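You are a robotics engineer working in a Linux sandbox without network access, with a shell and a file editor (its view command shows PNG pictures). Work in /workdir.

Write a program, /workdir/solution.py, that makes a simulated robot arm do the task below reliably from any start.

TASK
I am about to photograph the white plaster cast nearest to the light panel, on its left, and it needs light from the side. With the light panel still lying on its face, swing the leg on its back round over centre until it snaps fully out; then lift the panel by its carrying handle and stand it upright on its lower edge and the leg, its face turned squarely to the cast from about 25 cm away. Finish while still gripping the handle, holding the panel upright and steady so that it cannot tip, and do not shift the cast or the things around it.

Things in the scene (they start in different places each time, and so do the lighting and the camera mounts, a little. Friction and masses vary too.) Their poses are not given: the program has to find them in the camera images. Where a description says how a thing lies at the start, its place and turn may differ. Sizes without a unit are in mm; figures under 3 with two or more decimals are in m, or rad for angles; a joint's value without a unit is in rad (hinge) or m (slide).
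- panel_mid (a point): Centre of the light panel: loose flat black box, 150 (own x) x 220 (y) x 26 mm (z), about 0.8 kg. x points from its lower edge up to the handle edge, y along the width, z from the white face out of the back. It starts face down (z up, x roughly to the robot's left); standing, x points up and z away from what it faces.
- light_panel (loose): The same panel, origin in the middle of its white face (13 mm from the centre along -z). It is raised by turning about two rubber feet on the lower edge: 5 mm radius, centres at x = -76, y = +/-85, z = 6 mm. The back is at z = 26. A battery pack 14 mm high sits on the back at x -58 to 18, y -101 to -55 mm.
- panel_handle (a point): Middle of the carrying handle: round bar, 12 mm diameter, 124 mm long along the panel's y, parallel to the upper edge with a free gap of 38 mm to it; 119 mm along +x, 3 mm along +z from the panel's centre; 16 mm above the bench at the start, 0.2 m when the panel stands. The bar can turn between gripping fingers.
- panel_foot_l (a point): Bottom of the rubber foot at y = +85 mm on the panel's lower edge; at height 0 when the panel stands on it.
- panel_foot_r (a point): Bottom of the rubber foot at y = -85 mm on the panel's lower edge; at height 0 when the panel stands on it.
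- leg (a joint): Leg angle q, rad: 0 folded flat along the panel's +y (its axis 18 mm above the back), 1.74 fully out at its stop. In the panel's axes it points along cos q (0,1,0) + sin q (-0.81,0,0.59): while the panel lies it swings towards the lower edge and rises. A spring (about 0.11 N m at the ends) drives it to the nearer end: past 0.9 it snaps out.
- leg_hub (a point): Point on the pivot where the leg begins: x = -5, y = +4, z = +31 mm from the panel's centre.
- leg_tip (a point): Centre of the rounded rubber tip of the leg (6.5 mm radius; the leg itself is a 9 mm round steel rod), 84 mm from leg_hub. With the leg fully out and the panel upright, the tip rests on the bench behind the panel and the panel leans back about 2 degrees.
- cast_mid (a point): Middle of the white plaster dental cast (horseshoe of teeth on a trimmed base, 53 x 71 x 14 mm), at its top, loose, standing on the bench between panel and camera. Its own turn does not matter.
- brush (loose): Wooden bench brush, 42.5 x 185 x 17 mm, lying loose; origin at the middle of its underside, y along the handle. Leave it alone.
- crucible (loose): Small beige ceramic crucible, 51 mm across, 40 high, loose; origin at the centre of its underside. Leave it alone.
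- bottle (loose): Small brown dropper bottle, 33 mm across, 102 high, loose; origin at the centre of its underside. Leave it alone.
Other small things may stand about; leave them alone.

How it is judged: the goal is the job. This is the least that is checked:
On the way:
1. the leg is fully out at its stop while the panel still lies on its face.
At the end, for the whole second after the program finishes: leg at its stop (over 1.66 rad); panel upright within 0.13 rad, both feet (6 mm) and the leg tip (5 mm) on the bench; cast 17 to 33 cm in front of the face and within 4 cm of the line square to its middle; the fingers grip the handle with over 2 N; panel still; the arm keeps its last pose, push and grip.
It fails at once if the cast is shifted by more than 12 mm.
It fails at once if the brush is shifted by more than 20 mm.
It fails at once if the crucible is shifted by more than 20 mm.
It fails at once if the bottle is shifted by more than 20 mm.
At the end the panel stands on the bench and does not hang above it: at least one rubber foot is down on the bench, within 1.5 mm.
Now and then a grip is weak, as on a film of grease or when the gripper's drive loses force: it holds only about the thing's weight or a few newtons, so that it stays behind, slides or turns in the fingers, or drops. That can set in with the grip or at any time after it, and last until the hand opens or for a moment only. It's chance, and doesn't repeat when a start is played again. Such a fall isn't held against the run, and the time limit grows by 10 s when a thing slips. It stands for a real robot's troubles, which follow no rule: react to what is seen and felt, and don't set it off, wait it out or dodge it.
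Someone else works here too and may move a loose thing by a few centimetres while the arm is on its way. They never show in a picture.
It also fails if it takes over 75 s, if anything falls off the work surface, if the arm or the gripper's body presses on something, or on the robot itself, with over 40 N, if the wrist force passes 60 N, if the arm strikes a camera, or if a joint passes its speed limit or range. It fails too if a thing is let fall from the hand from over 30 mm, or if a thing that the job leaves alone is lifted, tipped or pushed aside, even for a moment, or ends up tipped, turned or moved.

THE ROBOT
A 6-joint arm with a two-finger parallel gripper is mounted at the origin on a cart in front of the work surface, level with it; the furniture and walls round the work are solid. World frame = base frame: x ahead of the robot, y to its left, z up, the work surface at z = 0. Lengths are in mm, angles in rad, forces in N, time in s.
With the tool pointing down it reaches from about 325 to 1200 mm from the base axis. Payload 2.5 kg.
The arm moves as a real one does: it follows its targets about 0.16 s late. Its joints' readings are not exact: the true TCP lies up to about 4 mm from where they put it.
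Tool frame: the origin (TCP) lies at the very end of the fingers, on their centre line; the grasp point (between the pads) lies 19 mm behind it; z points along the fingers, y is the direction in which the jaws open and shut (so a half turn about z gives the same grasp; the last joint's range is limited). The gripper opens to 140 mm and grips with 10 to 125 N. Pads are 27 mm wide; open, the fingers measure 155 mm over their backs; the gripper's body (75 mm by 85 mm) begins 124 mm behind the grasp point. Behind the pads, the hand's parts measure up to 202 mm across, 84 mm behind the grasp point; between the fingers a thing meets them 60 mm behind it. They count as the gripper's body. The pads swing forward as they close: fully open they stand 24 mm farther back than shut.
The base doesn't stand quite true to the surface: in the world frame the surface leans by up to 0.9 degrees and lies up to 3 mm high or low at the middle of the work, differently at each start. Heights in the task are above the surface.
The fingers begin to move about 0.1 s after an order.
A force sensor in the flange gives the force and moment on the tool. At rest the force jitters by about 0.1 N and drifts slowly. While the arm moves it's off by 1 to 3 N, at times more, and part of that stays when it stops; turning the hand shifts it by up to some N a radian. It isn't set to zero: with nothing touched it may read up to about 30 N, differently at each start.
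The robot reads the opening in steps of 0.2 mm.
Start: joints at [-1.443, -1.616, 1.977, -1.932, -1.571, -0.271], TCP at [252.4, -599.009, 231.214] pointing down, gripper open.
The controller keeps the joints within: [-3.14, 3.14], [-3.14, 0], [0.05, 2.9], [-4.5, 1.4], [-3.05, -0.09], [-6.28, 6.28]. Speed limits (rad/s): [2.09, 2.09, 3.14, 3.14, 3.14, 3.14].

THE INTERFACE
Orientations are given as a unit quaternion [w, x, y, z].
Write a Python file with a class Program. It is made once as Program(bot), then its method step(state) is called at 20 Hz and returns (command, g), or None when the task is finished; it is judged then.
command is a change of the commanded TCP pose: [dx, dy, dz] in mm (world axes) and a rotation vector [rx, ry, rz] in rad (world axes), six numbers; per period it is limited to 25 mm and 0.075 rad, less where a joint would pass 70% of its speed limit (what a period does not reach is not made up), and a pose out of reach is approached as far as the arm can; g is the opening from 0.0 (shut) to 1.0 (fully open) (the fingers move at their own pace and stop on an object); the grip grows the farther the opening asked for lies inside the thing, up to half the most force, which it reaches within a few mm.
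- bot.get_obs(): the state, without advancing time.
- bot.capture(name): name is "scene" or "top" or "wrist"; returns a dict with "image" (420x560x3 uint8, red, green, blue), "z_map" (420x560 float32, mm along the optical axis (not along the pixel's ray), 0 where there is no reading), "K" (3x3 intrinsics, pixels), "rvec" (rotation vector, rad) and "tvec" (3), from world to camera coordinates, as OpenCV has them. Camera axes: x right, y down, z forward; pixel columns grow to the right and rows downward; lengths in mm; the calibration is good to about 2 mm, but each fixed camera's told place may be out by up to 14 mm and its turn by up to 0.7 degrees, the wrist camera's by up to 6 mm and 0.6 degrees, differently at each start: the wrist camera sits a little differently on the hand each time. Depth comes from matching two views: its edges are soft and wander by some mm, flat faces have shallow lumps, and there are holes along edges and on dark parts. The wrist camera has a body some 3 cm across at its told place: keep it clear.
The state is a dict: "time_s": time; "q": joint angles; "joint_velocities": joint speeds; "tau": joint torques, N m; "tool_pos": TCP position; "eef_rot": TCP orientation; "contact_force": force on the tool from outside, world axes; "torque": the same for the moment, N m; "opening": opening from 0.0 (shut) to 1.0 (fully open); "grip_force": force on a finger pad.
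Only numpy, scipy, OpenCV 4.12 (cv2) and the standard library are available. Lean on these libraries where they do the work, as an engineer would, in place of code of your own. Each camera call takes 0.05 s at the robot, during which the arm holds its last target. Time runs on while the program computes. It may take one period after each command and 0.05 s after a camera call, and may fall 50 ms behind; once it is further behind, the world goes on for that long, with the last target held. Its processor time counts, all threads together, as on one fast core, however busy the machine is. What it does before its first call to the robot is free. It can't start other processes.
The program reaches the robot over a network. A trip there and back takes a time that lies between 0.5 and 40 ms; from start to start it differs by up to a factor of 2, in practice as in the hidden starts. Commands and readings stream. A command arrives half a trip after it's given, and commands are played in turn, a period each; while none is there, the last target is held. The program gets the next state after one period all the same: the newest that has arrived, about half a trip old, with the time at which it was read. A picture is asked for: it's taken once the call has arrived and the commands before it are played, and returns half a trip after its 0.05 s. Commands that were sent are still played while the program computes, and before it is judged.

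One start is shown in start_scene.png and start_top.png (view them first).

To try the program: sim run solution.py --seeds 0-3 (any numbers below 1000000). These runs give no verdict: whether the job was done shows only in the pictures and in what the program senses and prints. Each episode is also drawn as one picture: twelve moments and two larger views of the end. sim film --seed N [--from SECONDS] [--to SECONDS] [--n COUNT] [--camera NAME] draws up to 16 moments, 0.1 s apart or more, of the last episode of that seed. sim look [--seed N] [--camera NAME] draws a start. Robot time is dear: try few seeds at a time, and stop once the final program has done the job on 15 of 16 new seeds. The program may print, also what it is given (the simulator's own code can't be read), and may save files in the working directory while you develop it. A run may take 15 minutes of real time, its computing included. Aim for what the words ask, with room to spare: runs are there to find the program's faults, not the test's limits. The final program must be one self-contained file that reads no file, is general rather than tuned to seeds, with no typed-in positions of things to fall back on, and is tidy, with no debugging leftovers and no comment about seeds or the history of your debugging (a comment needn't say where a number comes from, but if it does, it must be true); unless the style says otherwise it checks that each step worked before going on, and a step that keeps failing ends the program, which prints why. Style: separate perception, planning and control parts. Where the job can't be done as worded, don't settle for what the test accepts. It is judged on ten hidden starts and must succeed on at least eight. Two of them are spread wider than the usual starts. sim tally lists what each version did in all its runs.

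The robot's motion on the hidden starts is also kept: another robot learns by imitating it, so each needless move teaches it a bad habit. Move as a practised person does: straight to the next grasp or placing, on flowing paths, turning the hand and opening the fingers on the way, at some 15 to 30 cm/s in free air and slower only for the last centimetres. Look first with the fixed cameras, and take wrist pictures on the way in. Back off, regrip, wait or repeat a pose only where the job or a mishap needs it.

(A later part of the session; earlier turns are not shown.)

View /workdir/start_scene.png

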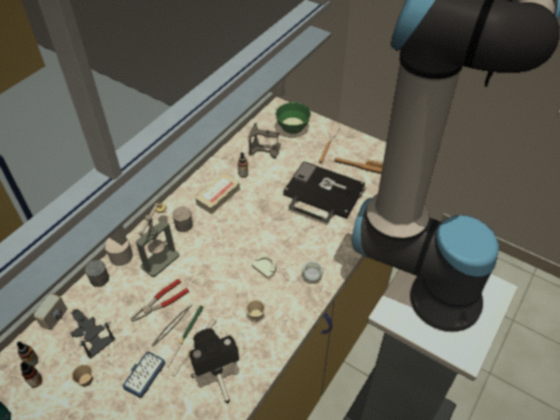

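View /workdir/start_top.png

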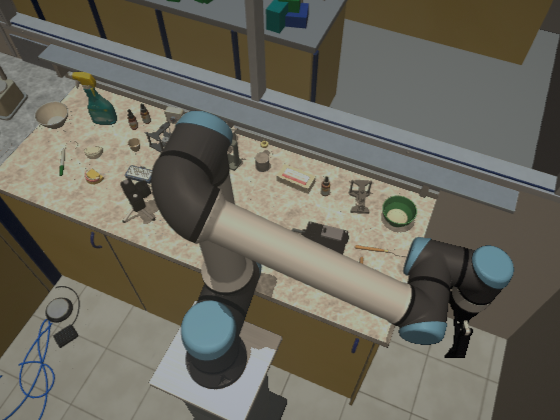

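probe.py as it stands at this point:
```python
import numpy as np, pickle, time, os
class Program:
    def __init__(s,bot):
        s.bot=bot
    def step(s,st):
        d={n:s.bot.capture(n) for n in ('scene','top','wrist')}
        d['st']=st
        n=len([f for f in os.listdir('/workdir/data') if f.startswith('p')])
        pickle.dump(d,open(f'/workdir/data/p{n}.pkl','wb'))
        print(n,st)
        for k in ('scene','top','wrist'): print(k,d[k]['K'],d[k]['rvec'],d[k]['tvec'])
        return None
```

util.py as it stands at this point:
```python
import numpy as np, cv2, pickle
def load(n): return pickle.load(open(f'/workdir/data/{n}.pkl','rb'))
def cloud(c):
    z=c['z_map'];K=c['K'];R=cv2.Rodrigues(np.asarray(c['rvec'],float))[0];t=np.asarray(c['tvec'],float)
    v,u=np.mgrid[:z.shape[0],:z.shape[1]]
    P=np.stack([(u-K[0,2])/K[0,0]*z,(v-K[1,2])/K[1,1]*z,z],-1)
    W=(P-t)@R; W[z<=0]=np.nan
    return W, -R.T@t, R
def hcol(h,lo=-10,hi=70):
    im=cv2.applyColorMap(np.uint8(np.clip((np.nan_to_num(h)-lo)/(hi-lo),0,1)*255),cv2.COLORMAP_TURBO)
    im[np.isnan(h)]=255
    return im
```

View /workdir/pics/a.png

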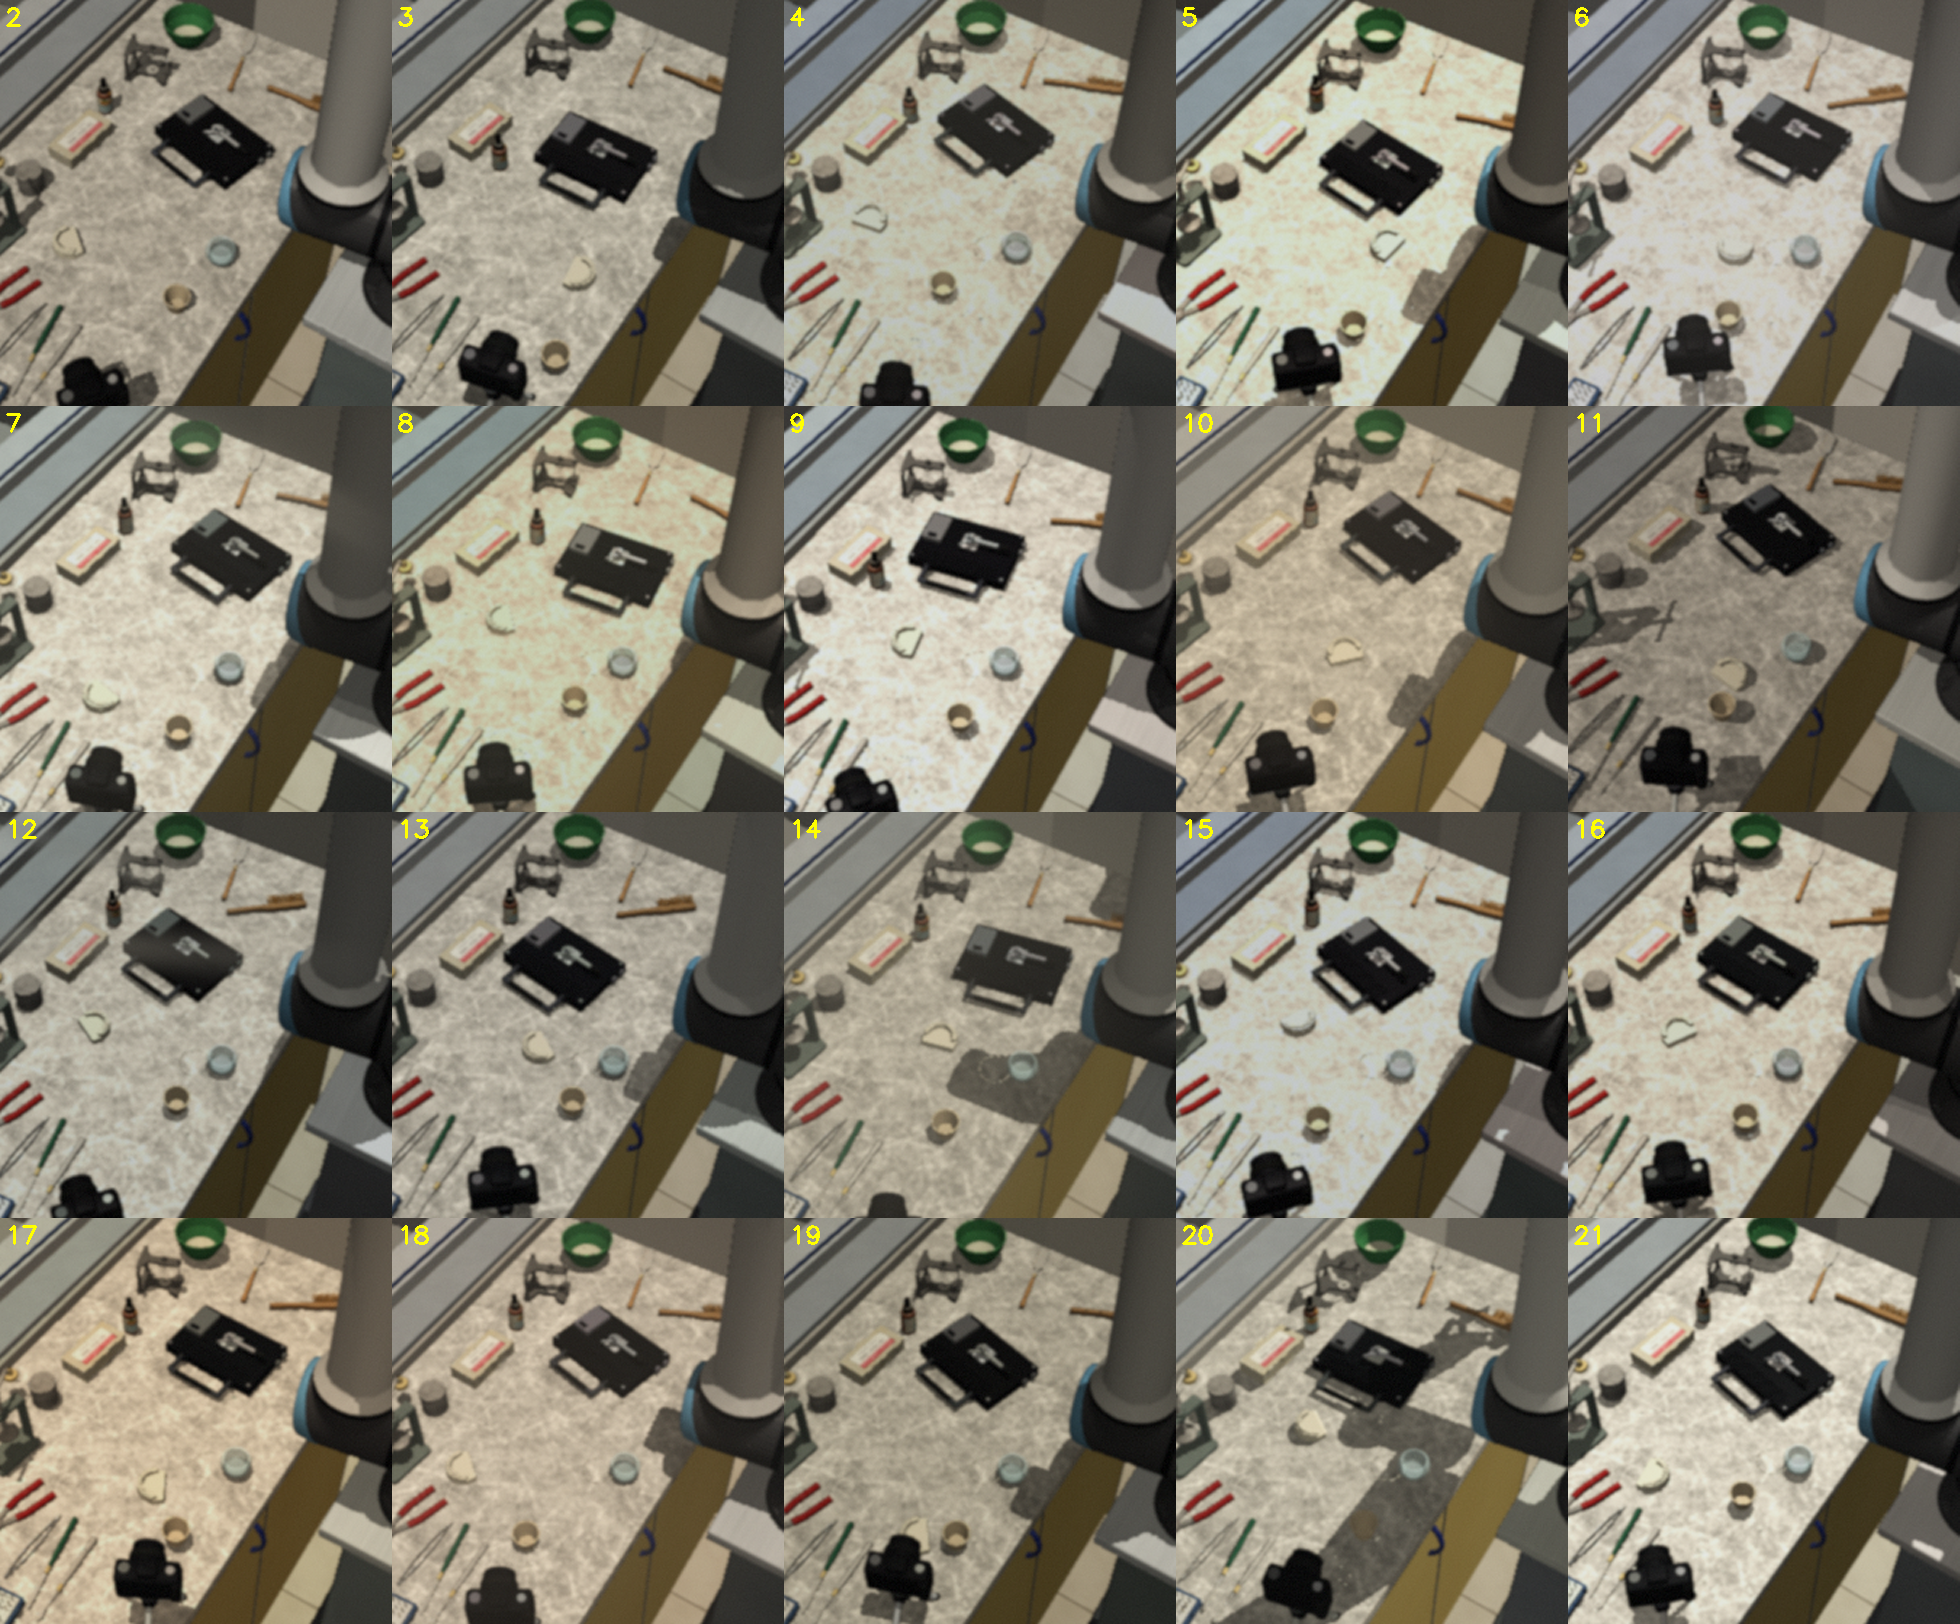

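```bash
cd /workdir; cat > probe.py <<'E'
import numpy as np, pickle, os, cv2
from scipy.spatial.transform import Rotation as Ro
def cloud(c):
    z=c['z_map'];K=c['K'];R=cv2.Rodrigues(np.asarray(c['rvec'],float))[0];t=np.asarray(c['tvec'],float)
    v,u=np.mgrid[:z.shape[0],:z.shape[1]]
    P=np.stack([(u-K[0,2])/K[0,0]*z,(v-K[1,2])/K[1,1]*z,z],-1)
    W=(P-t)@R; W[z<=0]=np.nan
    return W
def panel(c):
    W=cloud(c);P=W[::4,::4].reshape(-1,3);P=P[(abs(P[:,2])<40)&(P[:,0]>200)&(np.hypot(P[:,0],P[:,1])<900)]
    A=np.c_[P[:,:2],np.ones(len(P))];k=np.ones(len(P),bool)
    for t in (15,8,5,4): 
        p=np.linalg.lstsq(A[k],P[k,2],rcond=None)[0];k=abs(A@p-P[:,2])<t
    h=W[...,2]-W[...,:2]@p[:2]-p[2]
    m=np.uint8((h>17)&(h<60)&(W[...,0]>200));m=cv2.morphologyEx(m,cv2.MORPH_CLOSE,np.ones((3,3)));m=cv2.morphologyEx(m,cv2.MORPH_OPEN,np.ones((7,7)))
    n,l,s,_=cv2.connectedComponentsWithStats(m);best=None
    for i in range(1,n):
        xy=W[l==i][:,:2];xy=xy[~np.isnan(xy[:,0])];r=cv2.minAreaRect(np.float32(xy));e=abs(min(r[1])-150)+abs(max(r[1])-220)
        if best is None or e<best[0]:best=(e,r)
    r=best[1];a=np.radians(r[2]+(0 if r[1][0]<r[1][1] else 90))%np.pi
    print(p,best);return np.array(r[0]),a
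class Program:
    def __init__(s,bot): s.bot=bot;s.g=s.run()
    def step(s,st): s.st=st;return next(s.g,None)
    def go(s,p,yaw,g,n):
        u=np.diff((1-np.cos(np.linspace(0,np.pi,n+1)))/2);d=np.r_[p-s.p,0,0,yaw-s.yaw]
        for x in u: yield d*x,g
        s.p,s.yaw=p,yaw
        for i in range(7): yield np.zeros(6),g
    def run(s):
        D=[]
        def cap(*ns):
            for n in ns: c=s.bot.capture(n);c['name']=n;c['st']=s.st;D.append(c)
        cap('scene','top','wrist');c,a=panel(D[0])
        R=Ro.from_quat(s.st['eef_rot'],scalar_first=True).as_matrix();s.yaw=np.arctan2(R[1,0],R[0,0]);s.p=s.st['tool_pos'].copy()
        ex=np.array([np.cos(a),np.sin(a)]);ey=np.array([-ex[1],ex[0]])
        yield from s.go(np.r_[c+0*ex+60*ey,150],a-np.pi/2,.26,45);cap('wrist')
        yield from s.go(np.r_[c+119*ex,90],a-np.pi/2,.26,20);cap('wrist','scene','top')
        n=len([f for f in os.listdir('/workdir/data') if f.startswith('q')]);print(n)
        pickle.dump(D,open(f'/workdir/data/q{n}.pkl','wb'))
E
for s in 0 19 20 9; do sim run probe.py --seeds $s; done
python3 -c "
from util import *
rows=[]
for i in range(4):
    D=load(f'q{i}')
    rows.append(np.hstack([D[3]['image'][...,::-1],D[4]['image'][...,::-1],hcol(cloud(D[4])[0][...,2]),D[6]['image'][...,::-1]]))
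cv2.imwrite('pics/a.png',np.vstack(rows))
"
```

View /workdir/pics/a.png

```text
seed 0: ran (5.63 s)
  peaks (forces smoothed over 0.04 s; joint_speed as a share of its limit): {'wrist_N': 0.97, 'joint_speed': 0.3}
  printed:
    [-0.00387816  0.01746322 -1.17569353] (30.914443969726562, ((497.67584228515625, -126.53770446777344), (167.2803497314453, 233.63409423828125), 72.92003631591797))
    0
seed 0 drawn, picture: /workdir/pics/film_2_0.png
1 run
seed 19: ran (5.62 s)
  peaks (forces smoothed over 0.04 s; joint_speed as a share of its limit): {'wrist_N': 0.98, 'joint_speed': 0.38}
  printed:
    [ 4.12896608e-03  6.34912560e-03 -5.22576015e+00] (39.21052551269531, ((544.94873046875, -62.2711181640625), (173.5061492919922, 235.70437622070312), 73.20315551757812))
    1
seed 19 drawn, picture: /workdir/pics/film_3_19.png
1 run
seed 20: ran (5.63 s)
  peaks (forces smoothed over 0.04 s; joint_speed as a share of its limit): {'wrist_N': 0.98, 'joint_speed': 0.36}; upsets: ['light_panel was moved 26 mm at 1.7 s']
  printed:
    [ 0.01866182 -0.01232811  1.07750986] (20.383941650390625, ((550.222412109375, -67.50475311279297), (226.26007080078125, 164.12387084960938), 0.08309287577867508))
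    2
seed 20 drawn, picture: /workdir/pics/film_4_20.png
1 run
seed 9: ran (5.63 s)
  peaks (forces smoothed over 0.04 s; joint_speed as a share of its limit): {'wrist_N': 0.99, 'joint_speed': 0.34}; upsets: ['light_panel was moved 22 mm at 2.1 s']
  printed:
    [-0.0031679   0.00299133 -0.68735803] (23.188934326171875, ((551.5474853515625, -78.28084564208984), (222.98562622070312, 170.20330810546875), 7.648943901062012))
    3
seed 9 drawn, picture: /workdir/pics/film_5_9.png
1 run
```

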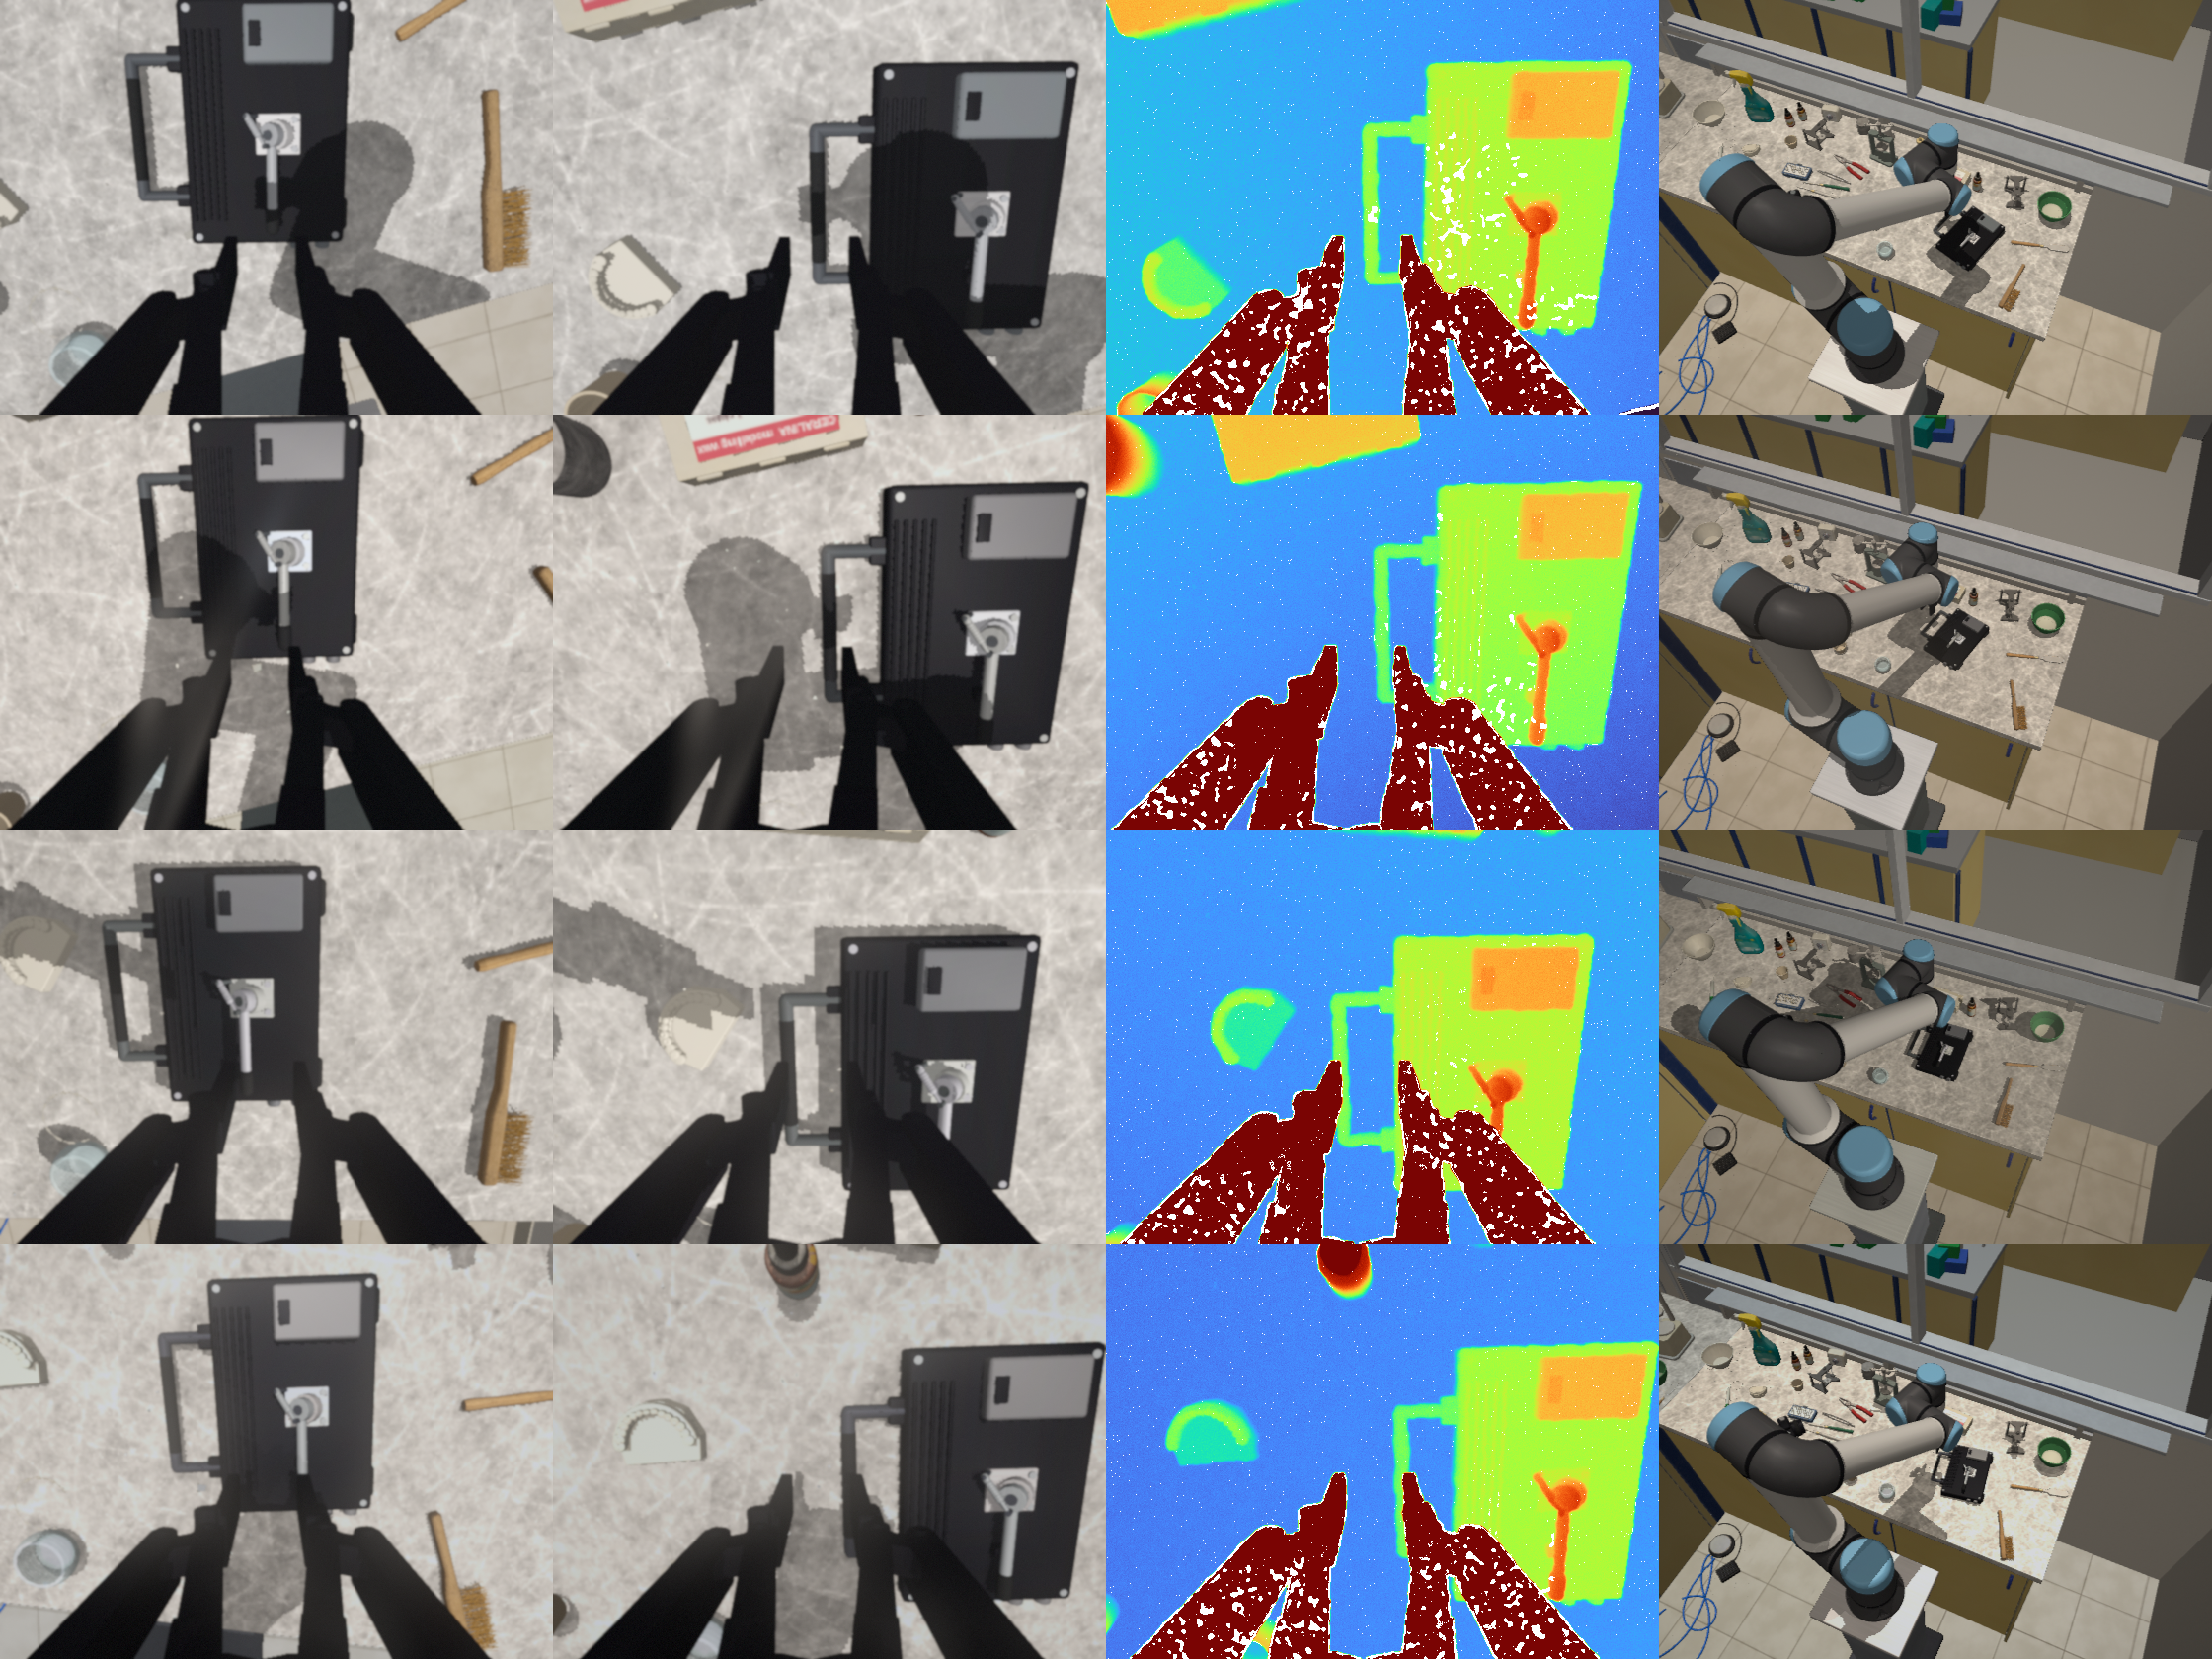

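```bash
cd /workdir; cat > t1.py <<'E'
from util import *
from scipy.spatial.transform import Rotation as Ro
np.set_printoptions(precision=2,suppress=True,linewidth=150)
rows=[]
for i in range(4):
    D=load(f'q{i}');row=[]
    for j in (2,3,4):
        c=D[j];st=c['st'];W,C,R=cloud(c);Rt=Ro.from_quat(st['eef_rot'],scalar_first=True).as_matrix()
        T=(W-st['tool_pos'])@Rt
        print(i,j,'cam',Rt.T@(C-st['tool_pos']),np.degrees(Ro.from_matrix(Rt.T@R.T).as_euler('xyz')),c['K'][[0,0,1],[0,2,2]],st['opening']*140,st['tool_pos'],st['contact_force'])
        P=T[(T[...,2]<15)&(T[...,2]>-100)]
        B=W[abs(W[...,2])<20];A=np.c_[B[:,:2]-[500,-50],np.ones(len(B))];k=np.ones(len(B),bool)
        for t in (8,4,2,2): p=np.linalg.lstsq(A[k],B[k,2],rcond=None)[0];k=abs(A@p-B[:,2])<t
        h=W[...,2]-(W[...,:2]-[500,-50])@p[:2]-p[2]
        print('   plane',np.degrees(p[:2]),p[2],np.std((A@p-B[:,2])[k]),'back',np.median(h[(h>20)&(h<32)]) if j>2 else 0)
        if j==4: continue
        for ax,w in ((1,200 if j==2 else 100),(0,60)):
            im=np.full((480,w*4,3),255,np.uint8)
            for g in range(-100,101,10):
                cv2.line(im,(int((g+w/2)*4),0),(int((g+w/2)*4),480),(220,220,220) if g else (0,0,255));cv2.line(im,(0,(g+100)*4),(w*4,(g+100)*4),(220,220,220) if g else (0,0,255))
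            u=((P[:,ax]+w/2)*4).astype(int);v=((P[:,2]+100)*4).astype(int);k=(u>=0)&(u<w*4)
            im[v[k],u[k]]=cv2.applyColorMap(np.uint8(np.clip((P[k,0]+20)/40,0,1)*255)[:,None],cv2.COLORMAP_TURBO)[:,0]
            row.append(cv2.erode(im,np.ones((2,2))))
    rows.append(np.hstack(row))
cv2.imwrite('pics/a.png',np.vstack(rows))
rows=[]
for i in range(4):
    D=load(f'q{i}');row=[]
    for j in (0,5,6):
        c=D[j];W,C,R=cloud(c);B=W[(abs(W[...,2])<40)&(W[...,0]>200)&(np.hypot(W[...,0],W[...,1])<900)];A=np.c_[B[:,:2],np.ones(len(B))];k=np.ones(len(B),bool)
        for t in (15,8,5,4): p=np.linalg.lstsq(A[k],B[k,2],rcond=None)[0];k=abs(A@p-B[:,2])<t
        h=W[...,2]-W[...,:2]@p[:2]-p[2]
        sl=np.s_[130:380,130:380] if j<6 else np.s_[90:340,130:380]
        if j: row.append(cv2.resize(c['image'][...,::-1][sl],None,fx=1.6,fy=1.6))
        row.append(cv2.resize(hcol(h,-8,45)[sl],None,fx=1.6,fy=1.6))
    rows.append(np.hstack(row))
cv2.imwrite('pics/b.png',np.vstack(rows))
E
python3 t1.py
```

View /workdir/pics/a.png

View /workdir/pics/b.png

```text
0 2 cam [  81.5     6.95 -224.53] [-14.23  -0.    90.11] [372.07 277.77 212.65] 139.932 [ 252.4  -599.01  231.21] [ 2.63  4.77 -7.97]
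   plane [0.41 0.54] 9.512507593696169 0.8084889767945113 back 0
0 3 cam [  81.49    6.95 -224.53] [-14.23  -0.    90.1 ] [372.07 277.77 212.65] 36.34799999999999 [ 440.26 -109.08  150.03] [-5.17  2.7  -8.3 ]
   plane [0.19 0.81] 7.032475572274373 0.7545441687971518 back 26.173456588626856
0 4 cam [  81.5     6.95 -224.53] [-14.23  -0.    90.1 ] [372.07 277.77 212.65] 36.34799999999999 [532.45 -12.94  90.08] [-5.6   2.84 -8.01]
   plane [0.23 0.88] 6.46982644006305 0.7090640813839231 back 26.08256614733952
1 2 cam [  81.5     6.96 -224.53] [-14.23  -0.    90.1 ] [372.07 277.77 212.65] 139.932 [ 252.4  -599.01  231.21] [-2.16 -5.36  5.57]
   plane [ 0.66 -0.16] -1.935942067944406 0.8095476549049174 back 0
1 3 cam [  81.5     6.96 -224.53] [-14.23  -0.    90.1 ] [372.07 277.77 212.65] 36.34799999999999 [487.42 -45.12 150.02] [-3.22 -5.39  5.2 ]
   plane [1.07 0.23] 2.3990458583816303 0.7512374213840094 back 26.110628051627792
1 4 cam [  81.5     6.96 -224.53] [-14.23  -0.    90.1 ] [372.07 277.77 212.65] 36.34799999999999 [579.16  51.49  90.08] [-3.7  -5.16  5.62]
   plane [1.1 0.3] 2.029595811220325 0.7076322772038444 back 26.10778501984636
2 2 cam [  81.49    6.95 -224.52] [-14.23  -0.    90.1 ] [372.07 277.77 212.65] 139.932 [ 252.4  -599.01  231.21] [ 5.39 -1.27  0.92]
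   plane [ 0.57 -0.38] 8.15149488576532 0.8015061339950176 back 0
2 3 cam [  81.5     6.93 -224.52] [-14.23   0.    90.1 ] [372.07 277.77 212.65] 36.34799999999999 [490.13 -67.77 150.02] [-0.16 -7.13  1.25]
   plane [ 0.35 -0.48] 5.836259378126653 0.7516040585468529 back 26.13527399880696
2 4 cam [  81.49    6.95 -224.53] [-14.23   0.    90.11] [372.07 277.77 212.65] 36.34799999999999 [549.93  51.3   90.08] [ 0.2  -7.09  0.85]
   plane [ 0.39 -0.41] 6.0163525744329895 0.7097691260540865 back 26.03181444921207
3 2 cam [  81.5     6.96 -224.53] [-14.23  -0.    90.1 ] [372.07 277.77 212.65] 139.932 [ 252.4  -599.01  231.21] [-2.46 -1.63 -3.37]
   plane [-0.54 -0.89] -0.1412925675192035 0.7985037503140247 back 0
3 3 cam [  81.5     6.96 -224.53] [-14.23  -0.    90.1 ] [372.07 277.77 212.65] 36.34799999999999 [491.99 -86.44 150.02] [-4.5   2.16 -3.55]
   plane [-0.03 -0.53] 4.612570662002 0.7542031711803955 back 26.071628291204817
3 4 cam [  81.5     6.96 -224.53] [-14.23  -0.    90.1 ] [372.07 277.77 212.65] 36.34799999999999 [535.61  39.45  90.08] [-4.2   2.65 -3.83]
   plane [ 0.01 -0.45] 4.610453899098842 0.7119272127427069 back 25.998603723154083
```

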